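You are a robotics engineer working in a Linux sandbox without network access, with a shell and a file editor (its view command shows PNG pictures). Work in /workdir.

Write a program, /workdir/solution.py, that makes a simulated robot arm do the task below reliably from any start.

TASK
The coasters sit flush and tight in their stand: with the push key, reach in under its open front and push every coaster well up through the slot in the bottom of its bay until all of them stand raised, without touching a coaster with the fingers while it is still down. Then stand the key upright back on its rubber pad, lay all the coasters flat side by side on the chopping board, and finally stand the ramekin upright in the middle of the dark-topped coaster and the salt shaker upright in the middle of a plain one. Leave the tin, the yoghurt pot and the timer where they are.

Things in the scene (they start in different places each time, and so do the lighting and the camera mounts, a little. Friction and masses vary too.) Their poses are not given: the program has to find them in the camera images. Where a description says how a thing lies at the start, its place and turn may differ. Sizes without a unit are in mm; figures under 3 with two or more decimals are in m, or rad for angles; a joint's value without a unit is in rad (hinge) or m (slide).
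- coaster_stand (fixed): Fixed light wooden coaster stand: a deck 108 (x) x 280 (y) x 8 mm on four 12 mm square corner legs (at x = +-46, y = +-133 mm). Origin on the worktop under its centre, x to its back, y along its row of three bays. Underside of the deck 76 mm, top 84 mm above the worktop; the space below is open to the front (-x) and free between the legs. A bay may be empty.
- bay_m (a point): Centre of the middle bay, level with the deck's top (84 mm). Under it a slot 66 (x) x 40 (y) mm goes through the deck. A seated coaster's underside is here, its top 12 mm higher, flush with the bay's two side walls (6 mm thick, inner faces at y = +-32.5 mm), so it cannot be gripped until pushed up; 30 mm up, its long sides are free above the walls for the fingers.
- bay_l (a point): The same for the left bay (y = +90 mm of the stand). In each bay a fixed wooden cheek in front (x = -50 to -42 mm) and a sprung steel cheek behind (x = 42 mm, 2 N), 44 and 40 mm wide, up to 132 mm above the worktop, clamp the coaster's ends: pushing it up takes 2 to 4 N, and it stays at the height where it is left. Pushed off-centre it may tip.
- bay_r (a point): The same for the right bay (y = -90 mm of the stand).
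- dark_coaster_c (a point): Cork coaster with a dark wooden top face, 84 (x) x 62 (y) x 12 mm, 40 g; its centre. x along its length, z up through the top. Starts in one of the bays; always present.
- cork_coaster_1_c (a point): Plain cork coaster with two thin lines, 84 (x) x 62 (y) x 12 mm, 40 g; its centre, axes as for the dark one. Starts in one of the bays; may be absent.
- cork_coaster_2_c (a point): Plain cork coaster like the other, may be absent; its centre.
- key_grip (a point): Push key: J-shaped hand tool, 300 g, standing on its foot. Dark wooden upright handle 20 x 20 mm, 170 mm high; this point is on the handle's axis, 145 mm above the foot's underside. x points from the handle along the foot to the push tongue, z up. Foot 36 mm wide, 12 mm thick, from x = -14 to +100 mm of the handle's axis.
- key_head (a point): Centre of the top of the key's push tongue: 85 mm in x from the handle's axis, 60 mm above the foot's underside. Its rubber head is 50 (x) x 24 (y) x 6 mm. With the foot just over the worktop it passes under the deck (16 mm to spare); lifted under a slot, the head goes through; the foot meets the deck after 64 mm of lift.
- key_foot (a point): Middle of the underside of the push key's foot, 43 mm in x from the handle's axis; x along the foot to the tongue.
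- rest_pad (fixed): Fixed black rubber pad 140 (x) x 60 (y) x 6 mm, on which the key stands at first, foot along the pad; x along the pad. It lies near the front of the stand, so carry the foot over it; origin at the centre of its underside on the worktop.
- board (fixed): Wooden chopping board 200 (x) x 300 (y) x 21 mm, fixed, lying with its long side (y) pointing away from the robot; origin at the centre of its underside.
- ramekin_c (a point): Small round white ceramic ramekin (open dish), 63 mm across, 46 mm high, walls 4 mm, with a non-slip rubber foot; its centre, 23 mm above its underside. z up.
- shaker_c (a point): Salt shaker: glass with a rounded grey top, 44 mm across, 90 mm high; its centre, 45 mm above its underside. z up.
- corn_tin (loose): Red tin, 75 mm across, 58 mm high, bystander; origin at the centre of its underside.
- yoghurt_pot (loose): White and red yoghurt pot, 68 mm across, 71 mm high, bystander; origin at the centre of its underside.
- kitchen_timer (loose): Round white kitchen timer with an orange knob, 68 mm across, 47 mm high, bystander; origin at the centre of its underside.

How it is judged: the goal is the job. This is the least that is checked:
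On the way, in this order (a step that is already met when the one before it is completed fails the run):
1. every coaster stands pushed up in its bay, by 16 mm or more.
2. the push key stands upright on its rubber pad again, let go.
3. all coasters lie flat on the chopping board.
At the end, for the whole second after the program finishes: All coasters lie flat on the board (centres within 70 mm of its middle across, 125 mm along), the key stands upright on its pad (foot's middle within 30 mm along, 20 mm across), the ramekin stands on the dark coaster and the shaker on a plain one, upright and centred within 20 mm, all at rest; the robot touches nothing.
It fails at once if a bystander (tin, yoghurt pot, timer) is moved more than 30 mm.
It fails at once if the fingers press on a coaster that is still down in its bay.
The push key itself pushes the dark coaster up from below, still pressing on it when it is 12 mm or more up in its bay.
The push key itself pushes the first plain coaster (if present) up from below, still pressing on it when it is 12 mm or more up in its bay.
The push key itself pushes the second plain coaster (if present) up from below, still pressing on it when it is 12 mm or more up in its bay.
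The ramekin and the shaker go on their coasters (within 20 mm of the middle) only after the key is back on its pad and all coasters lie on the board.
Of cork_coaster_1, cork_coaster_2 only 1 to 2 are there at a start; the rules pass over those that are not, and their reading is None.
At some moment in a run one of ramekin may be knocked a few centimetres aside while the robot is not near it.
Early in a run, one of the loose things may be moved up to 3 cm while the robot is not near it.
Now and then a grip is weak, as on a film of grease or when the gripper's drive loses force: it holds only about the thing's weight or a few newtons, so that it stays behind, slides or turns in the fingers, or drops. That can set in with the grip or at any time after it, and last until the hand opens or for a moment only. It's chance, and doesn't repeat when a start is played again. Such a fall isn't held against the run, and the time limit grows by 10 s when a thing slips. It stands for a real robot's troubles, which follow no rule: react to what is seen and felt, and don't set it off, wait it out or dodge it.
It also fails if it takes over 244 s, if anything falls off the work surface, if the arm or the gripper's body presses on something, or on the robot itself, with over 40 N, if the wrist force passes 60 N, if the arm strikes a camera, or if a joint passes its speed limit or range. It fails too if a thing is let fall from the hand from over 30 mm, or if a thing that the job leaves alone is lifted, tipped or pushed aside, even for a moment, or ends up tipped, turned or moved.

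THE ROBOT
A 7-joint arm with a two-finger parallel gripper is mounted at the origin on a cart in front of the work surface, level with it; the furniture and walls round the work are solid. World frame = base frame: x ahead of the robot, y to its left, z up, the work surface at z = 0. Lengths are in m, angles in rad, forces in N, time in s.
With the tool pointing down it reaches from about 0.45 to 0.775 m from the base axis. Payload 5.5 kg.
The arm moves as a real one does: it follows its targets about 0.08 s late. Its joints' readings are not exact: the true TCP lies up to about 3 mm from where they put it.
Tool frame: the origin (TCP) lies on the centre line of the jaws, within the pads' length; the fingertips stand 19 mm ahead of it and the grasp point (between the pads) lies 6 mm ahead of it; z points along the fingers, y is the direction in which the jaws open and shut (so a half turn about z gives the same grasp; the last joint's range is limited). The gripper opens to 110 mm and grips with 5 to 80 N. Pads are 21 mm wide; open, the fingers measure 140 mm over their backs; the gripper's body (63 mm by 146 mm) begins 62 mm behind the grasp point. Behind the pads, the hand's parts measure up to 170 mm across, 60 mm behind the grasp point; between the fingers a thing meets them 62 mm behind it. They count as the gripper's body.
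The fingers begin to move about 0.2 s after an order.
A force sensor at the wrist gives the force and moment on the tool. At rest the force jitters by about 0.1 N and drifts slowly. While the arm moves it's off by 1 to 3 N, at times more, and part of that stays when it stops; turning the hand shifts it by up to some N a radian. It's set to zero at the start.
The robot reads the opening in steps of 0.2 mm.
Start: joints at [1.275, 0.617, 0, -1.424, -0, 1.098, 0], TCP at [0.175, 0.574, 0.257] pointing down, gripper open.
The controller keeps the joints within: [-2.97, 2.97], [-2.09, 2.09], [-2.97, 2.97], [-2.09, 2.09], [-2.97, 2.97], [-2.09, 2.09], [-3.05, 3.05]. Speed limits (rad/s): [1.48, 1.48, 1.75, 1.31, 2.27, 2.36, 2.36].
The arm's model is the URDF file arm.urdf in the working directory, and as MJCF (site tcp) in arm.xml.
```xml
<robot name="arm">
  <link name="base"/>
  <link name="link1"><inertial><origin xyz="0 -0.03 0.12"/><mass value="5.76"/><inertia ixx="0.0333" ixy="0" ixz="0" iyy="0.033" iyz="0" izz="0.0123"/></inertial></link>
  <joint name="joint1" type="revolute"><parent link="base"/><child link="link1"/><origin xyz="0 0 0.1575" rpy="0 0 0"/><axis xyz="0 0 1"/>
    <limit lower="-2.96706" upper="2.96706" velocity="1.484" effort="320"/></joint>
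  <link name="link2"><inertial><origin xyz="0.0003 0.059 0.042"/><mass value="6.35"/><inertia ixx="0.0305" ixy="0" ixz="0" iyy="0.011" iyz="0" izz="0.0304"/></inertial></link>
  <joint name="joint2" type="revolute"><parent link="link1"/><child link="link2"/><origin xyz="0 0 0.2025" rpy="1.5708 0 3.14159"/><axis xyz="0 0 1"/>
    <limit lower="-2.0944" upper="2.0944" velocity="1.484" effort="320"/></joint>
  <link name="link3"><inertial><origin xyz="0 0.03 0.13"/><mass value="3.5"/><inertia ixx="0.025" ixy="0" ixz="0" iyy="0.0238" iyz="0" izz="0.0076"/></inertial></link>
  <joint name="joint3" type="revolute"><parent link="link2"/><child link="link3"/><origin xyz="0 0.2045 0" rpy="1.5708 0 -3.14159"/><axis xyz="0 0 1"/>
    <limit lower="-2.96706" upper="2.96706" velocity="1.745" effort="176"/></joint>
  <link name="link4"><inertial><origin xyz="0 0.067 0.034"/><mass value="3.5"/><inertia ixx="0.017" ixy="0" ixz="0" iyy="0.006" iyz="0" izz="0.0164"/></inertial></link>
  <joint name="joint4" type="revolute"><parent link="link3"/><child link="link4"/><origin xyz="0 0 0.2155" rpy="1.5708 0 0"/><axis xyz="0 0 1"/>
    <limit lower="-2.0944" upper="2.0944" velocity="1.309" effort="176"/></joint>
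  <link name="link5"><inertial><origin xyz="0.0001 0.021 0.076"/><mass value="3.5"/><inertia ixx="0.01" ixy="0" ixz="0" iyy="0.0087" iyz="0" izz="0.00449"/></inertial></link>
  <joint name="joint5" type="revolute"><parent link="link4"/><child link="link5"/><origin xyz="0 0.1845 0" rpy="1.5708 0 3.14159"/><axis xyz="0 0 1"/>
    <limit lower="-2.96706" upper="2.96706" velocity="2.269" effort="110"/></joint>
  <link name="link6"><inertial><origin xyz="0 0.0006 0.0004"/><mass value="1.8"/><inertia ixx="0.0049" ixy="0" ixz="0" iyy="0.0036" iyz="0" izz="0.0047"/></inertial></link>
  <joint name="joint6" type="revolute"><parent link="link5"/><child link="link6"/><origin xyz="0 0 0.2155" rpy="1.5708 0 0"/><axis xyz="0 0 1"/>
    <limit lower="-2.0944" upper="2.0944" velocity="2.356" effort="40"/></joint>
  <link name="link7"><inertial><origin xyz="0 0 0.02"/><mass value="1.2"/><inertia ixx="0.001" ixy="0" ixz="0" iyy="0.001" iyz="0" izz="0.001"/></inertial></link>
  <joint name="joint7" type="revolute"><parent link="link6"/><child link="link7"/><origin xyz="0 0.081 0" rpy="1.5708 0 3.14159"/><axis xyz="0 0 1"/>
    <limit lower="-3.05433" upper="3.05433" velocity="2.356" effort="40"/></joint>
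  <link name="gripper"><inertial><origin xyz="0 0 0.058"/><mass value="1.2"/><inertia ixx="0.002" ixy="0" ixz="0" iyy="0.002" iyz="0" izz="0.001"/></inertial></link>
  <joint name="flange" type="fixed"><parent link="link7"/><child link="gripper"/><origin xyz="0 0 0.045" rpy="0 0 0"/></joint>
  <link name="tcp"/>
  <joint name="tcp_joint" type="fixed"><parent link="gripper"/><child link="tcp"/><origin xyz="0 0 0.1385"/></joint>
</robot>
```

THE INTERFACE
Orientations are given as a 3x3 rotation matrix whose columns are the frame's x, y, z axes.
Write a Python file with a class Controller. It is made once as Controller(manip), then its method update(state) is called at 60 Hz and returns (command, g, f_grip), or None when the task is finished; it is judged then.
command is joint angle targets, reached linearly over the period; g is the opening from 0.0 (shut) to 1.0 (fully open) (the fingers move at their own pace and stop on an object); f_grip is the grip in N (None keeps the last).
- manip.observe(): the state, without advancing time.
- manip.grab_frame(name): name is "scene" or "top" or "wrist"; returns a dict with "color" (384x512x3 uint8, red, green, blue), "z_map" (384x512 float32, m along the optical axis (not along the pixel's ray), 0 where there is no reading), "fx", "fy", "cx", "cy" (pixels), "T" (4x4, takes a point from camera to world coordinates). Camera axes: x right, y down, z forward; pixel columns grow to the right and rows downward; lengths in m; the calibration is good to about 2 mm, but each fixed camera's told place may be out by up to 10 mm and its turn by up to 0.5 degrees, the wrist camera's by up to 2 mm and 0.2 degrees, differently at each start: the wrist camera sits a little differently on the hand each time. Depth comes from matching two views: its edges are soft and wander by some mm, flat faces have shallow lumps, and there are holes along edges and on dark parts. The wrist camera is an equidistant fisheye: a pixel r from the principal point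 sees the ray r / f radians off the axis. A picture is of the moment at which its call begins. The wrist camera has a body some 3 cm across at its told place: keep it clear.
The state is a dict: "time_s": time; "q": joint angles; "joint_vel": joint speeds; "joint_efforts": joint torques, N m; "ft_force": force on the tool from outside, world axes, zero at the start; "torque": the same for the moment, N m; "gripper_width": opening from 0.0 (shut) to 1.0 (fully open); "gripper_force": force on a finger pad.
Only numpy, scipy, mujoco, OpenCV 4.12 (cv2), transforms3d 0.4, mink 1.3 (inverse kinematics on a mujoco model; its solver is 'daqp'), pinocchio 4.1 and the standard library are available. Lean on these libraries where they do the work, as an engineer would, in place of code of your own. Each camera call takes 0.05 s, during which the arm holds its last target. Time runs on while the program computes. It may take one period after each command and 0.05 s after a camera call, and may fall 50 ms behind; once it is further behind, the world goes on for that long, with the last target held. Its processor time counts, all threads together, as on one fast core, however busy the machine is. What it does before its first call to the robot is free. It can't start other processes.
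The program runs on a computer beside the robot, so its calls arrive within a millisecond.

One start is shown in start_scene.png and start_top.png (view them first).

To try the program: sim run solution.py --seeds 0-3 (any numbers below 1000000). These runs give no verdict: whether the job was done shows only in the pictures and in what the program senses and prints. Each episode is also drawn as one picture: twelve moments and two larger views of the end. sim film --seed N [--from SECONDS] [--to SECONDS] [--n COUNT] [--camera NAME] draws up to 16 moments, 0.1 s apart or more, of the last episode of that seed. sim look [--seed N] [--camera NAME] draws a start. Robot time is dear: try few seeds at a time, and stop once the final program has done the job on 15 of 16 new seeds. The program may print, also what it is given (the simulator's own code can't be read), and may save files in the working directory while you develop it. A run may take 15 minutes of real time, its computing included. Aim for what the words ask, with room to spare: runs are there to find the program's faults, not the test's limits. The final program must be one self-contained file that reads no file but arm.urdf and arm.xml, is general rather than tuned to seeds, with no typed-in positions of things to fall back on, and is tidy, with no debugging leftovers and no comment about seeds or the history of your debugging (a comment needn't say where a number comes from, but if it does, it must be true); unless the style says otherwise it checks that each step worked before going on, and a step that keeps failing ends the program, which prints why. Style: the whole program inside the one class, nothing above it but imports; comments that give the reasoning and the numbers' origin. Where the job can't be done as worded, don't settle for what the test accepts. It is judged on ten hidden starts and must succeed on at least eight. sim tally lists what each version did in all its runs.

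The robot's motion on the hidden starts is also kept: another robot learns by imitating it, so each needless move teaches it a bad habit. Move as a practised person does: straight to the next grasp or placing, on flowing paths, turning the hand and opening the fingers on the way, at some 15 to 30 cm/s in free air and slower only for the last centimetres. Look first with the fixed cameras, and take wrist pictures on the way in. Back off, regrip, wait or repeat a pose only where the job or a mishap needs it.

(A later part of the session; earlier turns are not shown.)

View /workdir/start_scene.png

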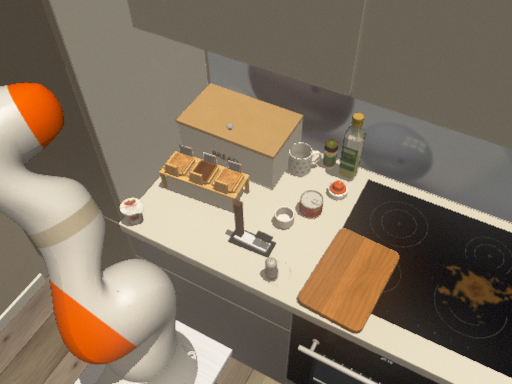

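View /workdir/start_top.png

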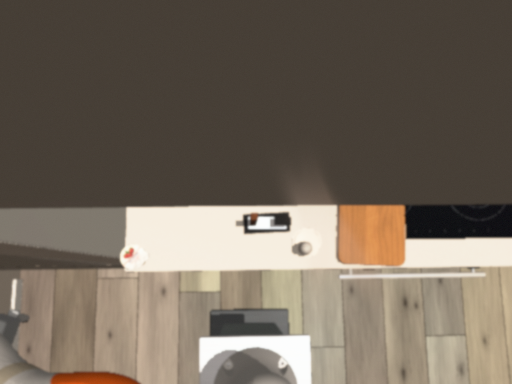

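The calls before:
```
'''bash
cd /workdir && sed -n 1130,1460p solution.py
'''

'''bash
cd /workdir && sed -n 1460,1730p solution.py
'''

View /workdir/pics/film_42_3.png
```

```text
        steep = cv2.morphologyEx(depth, cv2.MORPH_GRADIENT, np.ones((3, 3))) > 9 * depth / view.f[0]
        view.seen = depth > 0
        keep = view.seen & ~steep & ~view.hidden
        if view.wrist:
            keep[1::2] = keep[:, 1::2] = False    # every second pixel is plenty so close up
        view.points, view.rgb = view.xyz[keep].astype(float), view.color[keep].astype(float)
        view.warmth = self.warmth(view.rgb)
        # Green over red tells dark wood (low) from cork; the blur evens out the cork's specks.
        soft = cv2.blur(view.color, (5, 5)).astype(np.float32)
        view.tint_image = soft[..., 1] / (soft[..., 0] + 1)
        view.tint, view.loose = view.tint_image[keep], None
        if view.wrist:
            bare = (np.abs(view.points[:, 2]) < 0.007) & (view.rgb[:, 1] > 60) & (view.points[:, 0] > self.edge)
            if bare.sum() > 1500:
                self.level = np.median(view.points[bare, 2])
        return view

    def look_for(self, finder, title, subject=None):
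        """Measures a thing with the wrist camera: on the move, or failing that at rest.
        A loose `subject` that is not seen will be sought."""
        for _ in range(2):
            view = self.look("wrist")
            if finder(view):
                return view
            yield from self.arrive()
        if subject is None:
            raise self.Stuck(f"cannot find {title}")
        subject.lost = True
        raise self.Mishap(f"{title} is not where it was expected")

    def sample(self, view, image, points):
        """An image's values where world points appear; NaN where they are out of sight."""
        local = self.inside(view.frame, points.reshape(-1, 3))
        xy = local[:, :2] / np.maximum(local[:, 2:], 1e-6)
        if view.wrist:
            off_axis = np.linalg.norm(xy, axis=1, keepdims=True) + 1e-9
            xy = xy * np.arctan(off_axis) / off_axis
        pixels = (xy * view.f + view.centre).astype(np.float32).reshape(len(points), -1, 2)
        image = np.where(view.hidden, np.nan, image).astype(np.float32)
        values = cv2.remap(image, pixels, None, cv2.INTER_LINEAR, borderValue=np.nan)
        return values.reshape(points.shape[:-1])

    @staticmethod
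    def box_distance(points, boxes):
        beyond = np.abs(points[:, None] - boxes[:, :3]) - boxes[:, 3:]
        return (np.linalg.norm(np.maximum(beyond, 0), axis=2) + np.minimum(beyond.max(axis=2), 0)).min(axis=1)

    @staticmethod
    def largest_patch(points, cell, weights=None):
        """Mask of the points in the largest (or weightiest) connected patch, seen from above."""
        if not len(points):
            return np.zeros(0, bool)
        i, j = ((points[:, :2] - points[:, :2].min(axis=0)) / cell).astype(int).T
        grid = np.zeros((i.max() + 1, j.max() + 1), np.uint8)
        grid[i, j] = 1
        labels = cv2.connectedComponents(grid)[1][i, j]
        return labels == np.bincount(labels, weights).argmax()

    @staticmethod
    def rectangle(points):
        """Centre, direction of the long side (within a quarter turn of x) and size."""
        centre, size, angle = cv2.minAreaRect(np.ascontiguousarray(points[:, :2], np.float32))
        angle = np.radians(angle) + (size[0] < size[1]) * np.pi / 2
        return np.array(centre), (angle + np.pi / 2) % np.pi - np.pi / 2, np.sort(size)[::-1]

    def fit_outline(self, view, image, frame, box, contrast, reach, clutter=None):
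        """Moves `frame` in the plane, by up to `reach`, until the outline of `box` lies where
        `image` falls by `contrast` or more going outwards: colour edges are much sharper than
        depth edges. Parts of the outline that `clutter` boxes cover or adjoin are left out.
        Returns the frame and how many points support its x and its y."""
        rim, normals = [], []
        eye = self.inside(frame, view.frame[:3, 3])
        for axis, side in product((0, 1), (-1, 1)):
            along = np.arange(-box[4 - axis] + 0.006, box[4 - axis] - 0.005, 0.003)
            # Where the side face shows, the outline is its lower edge.
            height = box[2] + (-box[5] if side * eye[axis] > box[3 + axis] else box[5])
            rim += [[side * box[3], s, height] if axis == 0 else [s, side * box[4], height] for s in along]
            normals += [side * np.eye(3)[axis]] * len(along)
        rim, normals = np.array(rim), np.array(normals)
        if clutter is not None:
            start, sight = (rim + 0.004 * normals)[:, None], (eye - rim)[:, None] + 1e-9
            hits = np.array([(clutter[:, :3] + side * (clutter[:, 3:] + 0.002) - start) / sight for side in (-1, 1)])
            free = np.all(hits.min(axis=0).max(axis=2) > hits.max(axis=0).min(axis=2), axis=1)
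            rim, normals = rim[free], normals[free]
        design = np.c_[normals[:, :2], rim[:, 0] * normals[:, 1] - rim[:, 1] * normals[:, 0]]
        pixel, step = np.linalg.norm(eye) / view.f[0], 0.0004

        def edges(window, blur):
            offsets = np.arange(-window, window, step)
            probes = (rim[:, None] + offsets[:, None] * normals[:, None]) @ frame[:3, :3].T + frame[:3, 3]
            slope = gaussian_filter1d(self.sample(view, image, probes), blur / step, order=1, truncate=2.5)
            return offsets, np.nan_to_num(-slope) * 3 * blur / step

        # The whole outline votes first, so that no single stray edge can capture the fit.
        offsets, fall = edges(reach + 0.02, max(pixel, 0.0015))
        fall, shifts, votes = np.clip(fall, 0, 2.5 * contrast) / contrast, np.arange(-reach, reach, 0.001), []
        for turn in np.arange(-0.02, 0.0201, 0.002) / max(box[3:5]):
            moved = shifts[:, None] * normals.sum(axis=1) + turn * design[:, 2]
            found = fall[np.arange(len(rim)), np.clip((moved - offsets[0]) / step, 0, len(offsets) - 1).astype(int)]
            score = found @ np.abs(normals[:, :2]) - 200 * np.abs(shifts)[:, None]
            votes.append((score.max(axis=0).sum() - 20 * abs(turn), *shifts[score.argmax(axis=0)], 0, turn))
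        frame = frame @ self.frame(*max(votes)[1:])

        offsets, fall = edges(0.003 + 2 * pixel, pixel)
        good, offsets = fall.max(axis=1) > contrast, offsets[fall.argmax(axis=1)]
        # The weak pull towards no change keeps a direction without edges where it was.
        move = least_squares(lambda m: np.r_[design[good] @ m - offsets[good], m * [0.1, 0.1, 0.03]],
                             np.zeros(3), loss="cauchy", f_scale=pixel, x_scale=[1, 1, 10]).x
        support = np.abs(normals[good & (np.abs(design @ move - offsets) < 2 * pixel), :2]).sum(axis=0)
        return frame @ self.frame(move[0], move[1], 0, move[2]), support

    def warmth(self, rgb):
        """Wood and cork are warmer than the worktop in light and shade alike; steel and china are not."""
        red, green, blue = np.moveaxis(rgb.astype(np.float32), -1, 0)
        return (red - blue) / (red + green + blue + 10) - self.neutral

    def wood_image(self, view):
        """Clipped so that all woods look alike: only a wooden thing's outline is an edge."""
        return np.clip(self.warmth(view.color) / 0.13, 0, 1)

    # ------------------------------------------------------------------ the layout

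    def survey(self):
        """Reads the whole layout off the scene camera (the wall cabinet hides it from the top one)."""
        view = self.level_scene(self.look("scene"))
        self.find_furniture(view)
        points = view.points
        x, y, z = points.T
        free = (x > self.edge) & (y < self.wall - 0.012) & (self.room_distance(points) > 0.012)
        worktop = free & (np.abs(z) < 0.005)
        white = worktop & (view.rgb[:, 1] > np.percentile(view.rgb[worktop, 1], 75))
        self.neutral = float(np.median(view.warmth[white]))
        view.warmth -= self.neutral
        wood = free & (view.warmth > 0.10) & (view.rgb[:, 1] > 0.55 * view.rgb[:, 0])

        def place_slab(title, near, size):
            patch = points[near][self.largest_patch(points[near], 0.008)]
            if len(patch) < 300 or np.abs(self.rectangle(patch)[2] - size).max() > 0.06:
                raise self.Stuck(f"cannot find the {title}")
            return self.rectangle(patch)[:2]

        centre, along = place_slab("board", wood & (np.abs(z - self.BOARD_TOP) < 0.012), (0.3, 0.2))
        self.board = self.frame(*centre, 0, along - np.pi / 2)
        self.refine_board(view)
        centre, along = place_slab("stand", wood & (z > 0.07) & (z < 0.11), (0.28, 0.108))
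        self.stand = self.frame(*centre, 0, along - np.sign(along) * np.pi / 2)    # open front to the robot
        self.refine_stand(view)
        self.read_bays(view)

        apart = free & ~self.on_stand(points)
        dark = view.rgb.max(axis=1) < 0.6 * np.median(view.rgb[white])
        handle = points[apart & dark & (view.warmth > 0.04) & (z > 0.10) & (z < 0.19)]
        if len(handle) < 5:
            raise self.Stuck("cannot find the key's handle")
        handle = np.median(handle[self.largest_patch(handle, 0.01)], axis=0)[:2]
        # Black rubber gives little depth, so the foot's direction is read from colour: it is the
        # one that puts the head and the pad's rim on black. The stand may hide all but the head.
        rubber = np.array([[x, y, 0.060] for x in np.linspace(0.07, 0.1, 5) for y in (-0.006, 0, 0.006)]
                          + [[x, y, 0.0] for x in np.linspace(0.02, 0.1, 6) for y in (-0.024, 0.024)])
        keys = [self.frame(*handle, self.PAD_TOP, yaw) for yaw in np.radians(np.arange(-180, 180, 3))]
        spots = np.array([rubber @ key[:3, :3].T + key[:3, 3] for key in keys])
        shade = self.sample(view, np.log(10.0 + view.color.max(axis=2)), spots).mean(axis=1)
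        self.key = keys[np.nanargmin(shade)]
        self.pad = self.key @ self.frame(self.KEY_MIDDLE, 0, -self.PAD_TOP)
        self.pad_in_scene = self.refine_pad(view)

        for name in ("pot 1", "pot 2", "timer", "shaker", "ramekin"):
            kind = name.split()[0]
            thing = SimpleNamespace(name=name, kind=kind, radius=self.ROUND[kind][0], height=self.ROUND[kind][1],
                                    lost=False, grasp=None, grip=None)
            thing.home, thing.score = self.spot(view, thing, self.stand[:2, 3], 0.55)
            thing.frame = self.frame(*thing.home)
            if thing.score > 0.25:
                self.things[name] = thing
            elif kind in self.PROFILE:
                raise self.Stuck(f"cannot find the {name}")

    def level_scene(self, view):
        """Turns and lifts the scene camera so that the worktop is the plane z = 0."""
        points = view.points[np.abs(view.points[:, 2]) < 0.04]
        points = points[(np.hypot(points[:, 0], points[:, 1]) > 0.35) & (points[:, 0] > 0.25)][::5]
        design = np.c_[points[:, :2], np.ones(len(points))]
        plane = least_squares(lambda p: design @ p - points[:, 2], [0, 0, np.median(points[:, 2])],
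                              loss="cauchy", f_scale=0.002).x
        eye, middle = view.frame[:3, 3], points.mean(axis=0)
        fix = self.frame(*eye, 0, plane[0], -plane[1]) @ self.frame(*-eye)
        fix[2, 3] -= (fix @ [*middle[:2], plane @ [*middle[:2], 1], 1])[2]
        self.scene_fix = fix
        view.frame = fix @ view.frame
        view.points, view.xyz = view.points @ fix[:3, :3].T + fix[:3, 3], cv2.transform(view.xyz, fix[:3])
        return view

    def find_furniture(self, view):
        """Measures the counter's edge, the tall cabinet on the left, the wall cabinet above,
        and whatever stands taller than the coaster stand at the back (the bread bin)."""
        x, y, z = view.points.T

        def face(values):
            counts, edges = np.histogram(values, np.arange(-1, 1.5, 0.01))
            return np.median(values[np.abs(values - edges[counts.argmax()] - 0.005) < 0.015])

        self.edge = np.percentile(x[(np.abs(z) < 0.005) & (x > 0.25)], 0.3)
        beyond = x > self.edge + 0.05
        self.wall = face(y[beyond & (z > 0.25) & (y > 0)])
        front = face(x[(y > self.wall + 0.03) & (z > 0) & (x > self.edge - 0.05)])
        above = beyond & (z > 0.45) & (y < self.wall - 0.03)
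        doors = face(x[above])
        # Depth is missing over the last few pixels of the doors, which is some 15 mm.
        under = np.percentile(z[above & (np.abs(x - doors) < 0.02)], 0.3) - 0.015
        self.room = {"tall cabinet": self.span((front, 2), (self.wall, 2), (-1, 2), 0.012),
                     "its corner": self.span((front, front + 0.01), (self.wall + 0.01, 2), (-1, 2), 0.035),
                     "wall cabinet": self.span((doors, 2), (-2, 2), (under, 2), 0.022)}
        tall = view.points[beyond & (z > 0.15) & (z < 0.22) & (y < self.wall - 0.02) & (x < face(x[beyond & (z > 0.03) & (z < 0.4) & (y < -0.3)]) - 0.03)]
        tall = tall[self.largest_patch(tall, 0.008)]
        (near, right, _), top = np.percentile(tall, 1, axis=0), np.percentile(tall[:, 2], 99.8)
        self.room["bread bin"] = self.span((near, 2), (right, 2), (0, top), 0.015)
        # Beside it stand a mug, a jar and a bottle, all out of the arm's working range.
        self.room["back row"] = self.span((near + 0.09, 2), (-2, 2), (0, 0.3), 0.015)

    def room_distance(self, points):
        boxes = np.array([[b[0], b[1], (b[5] + b[6]) / 2, b[3], b[4], (b[6] - b[5]) / 2] for b in self.room.values()])
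        return (np.abs(points[:, None] - boxes[:, :3]) - boxes[:, 3:]).max(axis=2).min(axis=1)

    def on_stand(self, points):
        x, y, z = self.inside(self.stand, points).T
        return (np.abs(x - 0.003) < 0.066) & (np.abs(y) < 0.148) & (z < self.CHEEK_TOP + 0.008)

    def anchor(self, view, key_shift):
        """First wrist view: shifts all that the scene camera placed by that camera's error,
        as shown by the fixed pad or, where the stand hid that, by the key."""
        before = self.pad
        self.pad = self.upright(self.key) @ self.frame(self.KEY_MIDDLE)
        self.pad[2, 3] = self.level
        by_pad = self.refine_pad(view) and self.pad_in_scene
        shift = self.frame(*((self.pad - before)[:2, 3] if by_pad else key_shift))
        self.scene_fix, self.stand, self.board = shift @ self.scene_fix, shift @ self.stand, shift @ self.board
        self.edge, self.wall = self.edge + shift[0, 3], self.wall + shift[1, 3]
        for block in self.room.values():
            block[:2] += shift[:2, 3]
        for thing in self.things.values():
            thing.frame, thing.home = shift @ thing.frame, thing.home + shift[:2, 3]
        self.anchored = True
        self.refine_stand(view)

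    def refine_pad(self, view):
        darkness = -np.log(np.clip(view.color[..., 1].astype(np.float32), 15, 130))
        key = np.c_[self.inside(self.pad, self.KEY_BOXES[:, :3] @ self.key[:3, :3].T + self.key[:3, 3]),
                    self.KEY_BOXES[:, 3:]]
        pad, support = self.fit_outline(view, darkness, self.pad, [0, 0, 0.003, 0.07, 0.03, 0.003], 0.35,
                                        0.03, key[[0, 2]])
        if support[0] < 6 or support[1] < 25:
            return False
        self.pad = pad
        return True

    def refine_board(self, view):
        box = [0, 0, self.BOARD_TOP / 2, 0.1, 0.15, self.BOARD_TOP / 2]
        if view.wrist:
            x, y, z = self.inside(self.board, view.points).T
            top = (np.abs(x) < 0.085) & (np.abs(y) < 0.135) & (np.abs(z - self.BOARD_TOP) < 0.006)
            if top.sum() > 300:
                self.board[2, 3] += np.median(z[top]) - self.BOARD_TOP
            self.board_known = True
        board, support = self.fit_outline(view, self.wood_image(view), self.board, box, 0.3, 0.012 if view.wrist else 0.02)
        if support[0] >= 30:
            self.board = board

    def refine_stand(self, view):
        """Returns whether the wrist camera has by now measured the stand along both its axes."""
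        deck, *clutter = self.stand_boxes()
        clutter += [[0, c.bay, 0.108, 0.042, 0.031, 0.024] for c in self.coasters if c.up and c.in_bay]
        if view.wrist:
            self.stand[2, 3] = self.level
        wood = self.wood_image(view)
        # After a long move other parts of the outline are free of the cheeks, so fit again.
        for _ in range(3):
            stand, support = self.fit_outline(view, wood, self.stand, deck, 0.3, 0.025, np.array(clutter))
            move, known = np.linalg.inv(self.stand) @ stand, support >= 12
            self.stand = self.stand @ self.frame(*(move[:2, 3] * known), 0, self.heading(move) * (support[0] >= 20))
            if np.abs(move[:2, 3] * known).max() < 0.004:
                break
        if not view.wrist:
            return False
        # Where neither end of the deck shows, the nearest front cheek (44 mm wide) tells y.
        x, y, z = self.inside(self.stand, view.points).T
        y = y - min(self.BAYS, key=lambda bay: abs(bay - self.inside(self.stand, view.frame[:3, 3])[1]))
        across = y[(np.abs(x + 0.047) < 0.008) & (np.abs(y) < 0.045) & (np.abs(z - self.CHEEK_TOP) < 0.008)]
        if not known[1] and len(across) > 40:
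            low, high = np.percentile(across, [2, 98])
            if abs(high - low - 0.041) < 0.005 and (abs(low + high) > 0.008 or not self.stand_known[1]):
                self.stand, known[1] = self.stand @ self.frame(0, (low + high) / 2), True
        self.stand_known |= known
        self.dbg = support
        return self.stand_known.all()

    def read_bays(self, view):
        """An empty bay shows the worktop through its slot; of the coasters the darkest is the dark one."""
        patch = np.array(list(product(np.linspace(-0.005, 0.02, 6), np.linspace(-0.015, 0.01, 6), [0.096])))
        found = []
        for bay in self.BAYS:
            spots = (patch + [0, bay, 0]) @ self.stand[:3, :3].T + self.stand[:3, 3]
            if np.nanmedian(self.sample(view, np.where(view.seen, view.xyz[..., 2], np.nan), spots)) > 0.08:
                found.append((bay, np.nanmedian(self.sample(view, view.color[..., 1], spots))))
        if len(found) < 2:
            raise self.Stuck("cannot find the coasters")
        # The dark one gets the middle of the board, where the ramekin is furthest from any edge.
        darkest, outer = min(shade for _, shade in found), [self.SLOTS[0], self.SLOTS[2]]
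        for bay, shade in found:
            dark, side = bool(shade == darkest), ("right", "middle", "left")[self.BAYS.index(bay)]
            self.coasters.append(SimpleNamespace(
                name=f"{'dark' if dark else 'plain'} coaster of the {side} bay", kind="coaster", dark=dark,
                bay=bay, slot=self.SLOTS[1] if dark else outer.pop(0), frame=None, grasp=None, tint=None,
                rise=0.0, up=False, in_bay=True, handled=False, lost=False))

    # ------------------------------------------------------------------ the key

    def key_points(self, view):
        x, y, z = self.inside(self.stand, view.points).T
        rack = (np.abs(x) < 0.06) & (np.abs(y) < 0.145) & (z > 0.065)
        return view.points[~rack & (view.points[:, 2] > self.level + 0.009)]

    def register(self, points, distance, frame, free, pivot):
        """Fits a shape to the points near it by turning about `pivot` and shifting, in the `free`
        ones of a pose's six numbers. `distance` gives how far points in its frame are from it."""
        pivot = self.frame(0, 0, pivot)

        def change(values):
            pose = np.zeros(6)
            pose[free] = values
            return pivot @ self.frame(*pose) @ np.linalg.inv(pivot)
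```

```text

        # A turn counts as the shift it causes 0.1 m away; a weak pull holds what is not seen.
        unit = np.array([1, 1, 1, 10, 10, 10])[free]
        for reach in (0.015, 0.005):
            near = self.inside(frame, points)
            near = near[distance(near) < reach]
            if len(near) < 40:
                break
            near = near[::1 + len(near) // 400]
            fit = least_squares(lambda v: np.r_[distance(self.inside(change(v), near)), 0.1 * v / unit],
                                np.zeros(len(free)), loss="soft_l1", f_scale=0.001, max_nfev=10, ftol=2e-3, x_scale=unit)
            frame = frame @ change(fit.x)
        return frame

    def register_key(self, points, frame, free):
        """The key's frame, or None if too little of its handle is seen."""
        points = points[np.all(np.abs(self.inside(frame, points) - [0.048, 0, 0.085]) < [0.09, 0.045, 0.11], axis=1)]
        frame = self.register(points, lambda p: self.box_distance(p, self.KEY_BOXES), frame, free, self.KEY_GRIP)
        near = self.inside(frame, points)
        on_handle = np.abs(self.box_distance(near[near[:, 2] > 0.08], self.KEY_BOXES[:1])) < 0.002
        return frame if on_handle.sum() >= 40 else None

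    def find_key(self, view):
        """The standing key, from the top of its handle."""
        points = self.key_points(view)
        top = points[(np.abs(points[:, 2] - self.level - self.KEY_TOP) < 0.014)
                     & (np.linalg.norm(points[:, :2] - self.key[:2, 3], axis=1) < 0.15)]
        top = top[self.room_distance(top) > 0.02]
        if len(top) < 20:
            return False
        top = top[self.largest_patch(top, 0.004)]
        base = np.median(top[top[:, 2] > np.percentile(top[:, 2], 90) - 0.003], axis=0) - [0, 0, self.KEY_TOP]
        # The foot's direction by vote; where the deck hides the foot, the last known one stands.
        yaws = self.heading(self.key) + np.radians(np.arange(-92, 93, 4))
        low = points[(points[:, 2] < 0.08) & (np.linalg.norm(points[:, :2] - base[:2], axis=1) < 0.115)]
        low = low[::1 + len(low) // 500]
        votes = np.array([np.sum(np.abs(self.box_distance(self.inside(self.frame(*base, yaw), low), self.KEY_BOXES[1:])) < 0.003)
                          for yaw in yaws])
        yaw = yaws[np.argmax(votes)] if votes.max() > 1.3 * votes[len(yaws) // 2] + 10 else self.heading(self.key)
        key = self.register_key(points, self.frame(*base, yaw), [0, 1, 2, 3, 4, 5])
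        if key is not None:
            self.key = key
        return key is not None

    def measure_key_in_hand(self, view, grasp):
        """Between flat jaws the key can only slide and turn about them."""
        points = self.key_points(view)
        key = view.hand @ grasp
        near = self.inside(key, points)
        handle = near[(np.abs(near[:, 0]) < 0.03) & (np.abs(near[:, 1]) < 0.008) & (near[:, 2] > 0.11), 2]
        if len(handle) < 20:
            return None
        key = key @ self.frame(0, 0, np.percentile(handle, 95) - self.KEY_TOP)
        key = self.register_key(points, key, [0, 2, 4])
        return None if key is None else np.linalg.inv(view.hand) @ key

    # ------------------------------------------------------------------ coasters

    def inspect_bay(self, view, coaster):
        """Height and tilt of a coaster in its bay. The cheeks fix it along x."""
        bay = self.stand @ self.frame(0, coaster.bay, self.DECK_TOP)
        near = self.inside(bay, view.points)
        x, y, z = near.T
        top = (np.abs(x) < 0.036) & (np.abs(y) < 0.024) & (z > 0.006) & (z < 0.07)
        if top.sum() < 150:
            return False
        design = np.c_[near[top, :2], np.ones(top.sum())]
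        slope_x, slope_y, height = np.linalg.lstsq(design, z[top], rcond=None)[0]
        coaster.rise, coaster.tint = height - self.COASTER[2], np.median(view.tint[top])
        coaster.up = coaster.rise > self.RISE - 0.008
        across = y[(np.abs(x) < 0.03) & (np.abs(y) < 0.045) & (np.abs(z - height - slope_x * x - slope_y * y) < 0.004)]
        low, high = np.percentile(across, [1, 99]) if len(across) > 100 else (0, 0)
        middle = (low + high) / 2 if abs(high - low - self.COASTER[1]) < 0.006 else 0.0
        coaster.frame = bay @ self.frame(0, middle, height - self.COASTER[2] / 2, 0,
                                         -np.arctan(slope_x), np.arctan(slope_y))
        return True

    def find_coaster(self, view, coaster):
        """A coaster in its bay or lying anywhere, also tilted, partly covered or beside another."""
        if coaster.in_bay:
            self.refine_stand(view)
            # One that was pulled clear of the cheeks before it slipped is loose.
            coaster.in_bay = self.inspect_bay(view, coaster) and coaster.rise < 0.046
            if coaster.in_bay:
                return True
        split = np.mean([np.mean([c.tint for c in self.coasters if c.dark == dark]) for dark in (False, True)])
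        loose = self.loose_points(view)
        away = np.linalg.norm(loose.points[:, :2] - coaster.frame[:2, 3], axis=1)
        own = (loose.warmth > 0.08) & ((loose.tint < split) == coaster.dark) & (away < 0.2)
        own &= self.unclaimed(loose.points, self.things["ramekin"], self.things["shaker"])
        for other in self.coasters:
            if other is not coaster and other.dark == coaster.dark:
                own &= np.any(np.abs(self.inside(other.frame, loose.points)) > self.COASTER / 2 + 0.003, axis=1)
        if own.sum() < 60:
            return False
        points = loose.points[own]
        middle = np.median(points[self.largest_patch(points, 0.003, 1 / (1 + (away[own] / 0.05) ** 2))], axis=0)
        points = points[np.linalg.norm(points - middle, axis=1) < 0.09]
        points = points[::1 + len(points) // 400] - middle
        # The last two rows keep a face of which only a sliver shows from tipping over.
        design = np.vstack([np.c_[points[:, :2], np.ones(len(points))], 0.02 * np.eye(2, 3)])
        plane = least_squares(lambda p: design @ p - np.r_[points[:, 2], 0, 0], np.zeros(3), lambda p: design,
                              loss="cauchy", f_scale=0.001, x_scale=[30, 30, 1]).x
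        face = self.frame(*(middle + [0, 0, plane[2]]), 0, -np.arctan(plane[0]), np.arctan(plane[1]))

        # In the plane of its top, each cell speaks for the coaster (its colour at that height),
        # against it (the camera sees past, or sees another colour) or not at all (hidden).
        cell, half = 0.002, 48
        grid = cell * (np.moveaxis(np.indices((2 * half + 1,) * 2)[::-1], 0, -1) - half)
        spots = grid @ face[:3, :2].T + face[:3, 3]
        over = self.sample(view, np.where(view.seen, view.xyz[..., 2], np.nan), spots) - spots[..., 2]
        alike = (self.sample(view, view.tint_image, spots) < split) == coaster.dark
        level = np.abs(over) < 0.005
        alike = cv2.dilate((alike & level).astype(np.uint8), np.ones((3, 3))) > 0    # the dark top has a cork rim
        evidence = np.where(level, np.where(alike, 1, -0.3), -1.0 * (over < 0)).astype(np.float32)
        known = self.inside(face, coaster.frame[:3, 3])[:2]
        size, fits = tuple((self.COASTER[:2] / cell).round().astype(int) | 1), []
        for turn in np.arange(-90, 90, 2):
            yaw = self.heading(coaster.frame) + np.radians(turn)
            turning = cv2.getRotationMatrix2D((half, half), np.degrees(yaw), 1)
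            score = cv2.blur(cv2.warpAffine(evidence, turning, evidence.shape), size, borderType=cv2.BORDER_CONSTANT)
            # Where hidden parts leave a choice, the pose nearest to the last known one wins.
            pull = np.linalg.norm(grid - turning[:, :2] @ known, axis=2)
            best = np.unravel_index(np.argmax(score - 0.2 * pull), score.shape)
            fits.append((score[best] - 0.2 * pull[best] - 0.0001 * abs(turn), *(turning[:, :2].T @ grid[best]), yaw))
        _, x, y, yaw = max(fits)
        placed = self.frame(x, y, -self.COASTER[2] / 2, yaw)
        covered = np.all(np.abs(self.inside(placed, grid @ np.eye(2, 3))[..., :2]) < self.COASTER[:2] / 2 - 0.003, axis=2)
        # The ramekin may hide all but two corners of its coaster.
        if np.mean(evidence[covered] == 1) < 0.03 or np.mean(evidence[covered] == -1) > 0.04:
            return False
        coaster.frame = face @ placed
        return True

    # ------------------------------------------------------------------ loose things

    def support(self, points):
        """Height of the worktop or the board under each point."""
        on_board = np.all(np.abs(self.inside(self.board, points)[:, :2]) < (0.104, 0.154), axis=1)
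        return np.where(on_board, self.board[2, 3] + self.BOARD_TOP, self.level)

    def loose_points(self, view):
        """The points that stand out from their support and belong to no fixture nor to the key."""
        if view.loose is None:
            height = view.points[:, 2] - self.support(view.points)
            keep = np.flatnonzero((height > 0.005) & (height < 0.16) & (view.points[:, 0] > self.edge - 0.03))
            points = view.points[keep]
            fixed = self.on_stand(points)
            if view.wrist:    # sharp enough to see what has fallen onto the stand
                fixed[fixed] = self.box_distance(self.inside(self.stand, points[fixed]), self.stand_boxes()) < 0.005
            keep = keep[~fixed & (self.room_distance(points) > 0.01)
                        & (self.box_distance(self.inside(self.key, points), self.KEY_BOXES) > 0.012)]
            view.loose = SimpleNamespace(points=view.points[keep], height=height[keep],
                                         warmth=view.warmth[keep], tint=view.tint[keep])
        return view.loose

    def unclaimed(self, points, *apart_from):
        """Mask of the points that are not where some round thing is known to be."""
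        free = np.ones(len(points), bool)
        for thing in self.things.values():
            if not thing.lost and not any(thing is other for other in apart_from):
                x, y, z = self.inside(thing.frame, points).T
                free &= (np.hypot(x, y) > thing.radius + 0.005) | (np.abs(z - thing.height / 2) > thing.height / 2 + 0.015)
        return free

    def spot(self, view, thing, near, reach):
        """Matched filter on the view from above: where an upright round thing fits best, and how well."""
        loose = self.loose_points(view)
        points, height, warm = loose.points, loose.height, loose.warmth > 0.10
        # For each kind: its points, the band of radii they fill, and a band they leave empty.
        own, filled, empty = {
            "pot": ((height > 0.04) & (height < 0.085), (0, 0.032), (0.046, 0.054)),
            "timer": (warm & (height > 0.02) & (height < 0.055), (0, 0.018), (0.036, 0.044)),
            "shaker": (~warm & (height > 0.055) & (height < 0.11), (0, 0.014), (0.030, 0.040)),
            "ramekin": (~warm & (height > 0.018) & (height < 0.085), (0.024, 0.033), (0.044, 0.052))}[thing.kind]
        cell = 0.004
        size = 2 * int((reach + 0.06) / cell) + 1
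        index = np.round((points[own & self.unclaimed(points, thing), :2] - near) / cell).astype(int) + size // 2
        index = index[np.all((index >= 0) & (index < size), axis=1)]
        grid = np.zeros((size, size), np.float32)
        grid[index[:, 0], index[:, 1]] = 1
        radii = cell * np.hypot(*np.mgrid[-14:15, -14:15])
        plus, minus = ((radii >= low) & (radii <= high) for low, high in (filled, empty))
        score = cv2.filter2D(grid, -1, plus / plus.sum() - minus / minus.sum(), borderType=cv2.BORDER_CONSTANT)
        score[cell * np.hypot(*(np.indices(score.shape) - size // 2)) > reach] = -1
        # A flat-topped peak is located by its middle.
        best = np.array(np.unravel_index(score.argmax(), score.shape))
        peak = np.argwhere(score >= score.max() - 0.03)
        return near + cell * (peak[np.abs(peak - best).max(axis=1) <= 4].mean(axis=0) - size // 2), score.max()

    def refresh(self):
        """Follows round things moved about the worktop, where the scene camera has them in plain view."""
        view = self.look("scene")
        for thing in self.things.values():
            if thing.frame[2, 3] < 0.01 and thing.frame[2, 2] > 0.9:
                at, score = self.spot(view, thing, thing.frame[:2, 3], 0.1)
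                moved = np.linalg.norm(at - thing.frame[:2, 3])
                if score > 0.75 * thing.score and moved > 0.009:
                    self.say(f"the {thing.name} has moved by {1000 * moved:.0f} mm")
                    thing.frame = self.frame(*at, self.level)

    def hint(self, subject):
        """The largest patch in the scene picture that has a lost thing's colour and no other
        owner. The dark coaster, once it has carried the ramekin, is where that is."""
        ramekin = self.things["ramekin"]
        if subject.kind == "coaster" and subject.dark and np.linalg.norm(ramekin.frame[:2, 3] - ramekin.home) > 0.1:
            return ramekin.frame[:2, 3]
        loose = self.loose_points(self.look("scene"))
        own = self.unclaimed(loose.points) & (loose.height < 0.10)
        if subject.kind == "coaster":
            own &= (loose.warmth > 0.10) & (loose.height > 0.007)
            for other in self.coasters:
                if not other.lost:
                    own &= np.linalg.norm(loose.points - other.frame[:3, 3], axis=1) > 0.06
        else:
            own &= (loose.warmth < 0.10) & (loose.height > 0.022)
        patch = loose.points[own][self.largest_patch(loose.points[own], 0.006)]
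        return np.median(patch[:, :2], axis=0) if len(patch) > (180 if subject.kind == "coaster" else 50) else None

    @staticmethod
    def profile_distance(points, profile):
        """Distance of points from the surface that a profile sweeps about z."""
        flat = np.c_[np.hypot(points[:, 0], points[:, 1]), points[:, 2]][:, None] - profile[:-1]
        sides = np.diff(profile, axis=0)
        along = np.clip((flat * sides).sum(axis=2) / (sides ** 2).sum(axis=1), 0, 1)
        return np.linalg.norm(flat - along[..., None] * sides, axis=2).min(axis=1)

    def find_thing(self, view, thing):
        """The ramekin or the shaker, by fitting its shape: standing, tilted or (the shaker) lying."""
        loose, profile = self.loose_points(view), self.PROFILE[thing.kind]
        points = loose.points[(loose.warmth < 0.10) & self.unclaimed(loose.points, thing)
                              & (np.linalg.norm(loose.points[:, :2] - thing.frame[:2, 3], axis=1) < 0.22)]

        def fit(start):
            near = points[np.linalg.norm(points - start[:3, 3] - start[:3, 2] * thing.height / 2, axis=1) < 0.065]
            frame = self.register(near, lambda p: self.profile_distance(p, profile), start, [0, 1, 2, 4, 5], thing.height / 2)
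            near = self.inside(frame, near)
            gaps = self.profile_distance(near, profile)
            on = near[gaps < 0.0025]
            # Enough must be seen, all round the top or all along, and little may lie beside it.
            top = on[on[:, 2] > thing.height - 0.012]
            sectors = len(set((np.arctan2(top[:, 1], top[:, 0]) * 6 / np.pi // 1).tolist()))
            seen = len(on) > 120 and sectors >= (6 if frame[2, 2] > 0.7 else 3)
            good = seen and len(on) > 0.8 * np.sum(gaps < 0.008)
            return (np.mean(np.minimum(gaps[gaps < 0.008], 0.004)) if good else np.inf), frame

        at, score = self.spot(view, thing, thing.frame[:2, 3], 0.18)
        near = points[np.linalg.norm(points[:, :2] - at, axis=1) < thing.radius + 0.004]
        fits = [(np.inf, None)]
        if score > 0.25 and len(near) > 40:
            fits = [fit(self.frame(*at, np.percentile(near[:, 2], 97) - thing.height))]
        if thing.kind == "shaker" and fits[0][0] == np.inf and len(points) > 200:
            patch = points[self.largest_patch(points, 0.004)]
            centre, along, size = self.rectangle(patch)
            if abs(size[0] - thing.height) < 0.015:
                middle = self.frame(*centre, np.percentile(patch[:, 2], 97) - thing.radius, along)
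                fits = [fit(middle @ self.frame(lean=way * np.pi / 2) @ self.frame(0, 0, -thing.height / 2)) for way in (1, -1)]
        error, frame = min(fits, key=lambda found: found[0])
        if error == np.inf:
            return False
        # It is round, so its frame is free to turn: y is kept level, for the jaws.
        axis = frame[:3, 2]
        tilt = np.arccos(np.clip(axis[2], -1, 1))
        if tilt < 0.06:
            thing.frame = self.frame(*(frame[:3, 3] + (axis - [0, 0, 1]) * thing.height / 2))
        else:
            bearing = np.arctan2(axis[1], axis[0])
            thing.frame = self.frame(*frame[:3, 3], bearing, tilt) @ self.frame(yaw=-bearing * (tilt < 0.8))
        return True
```

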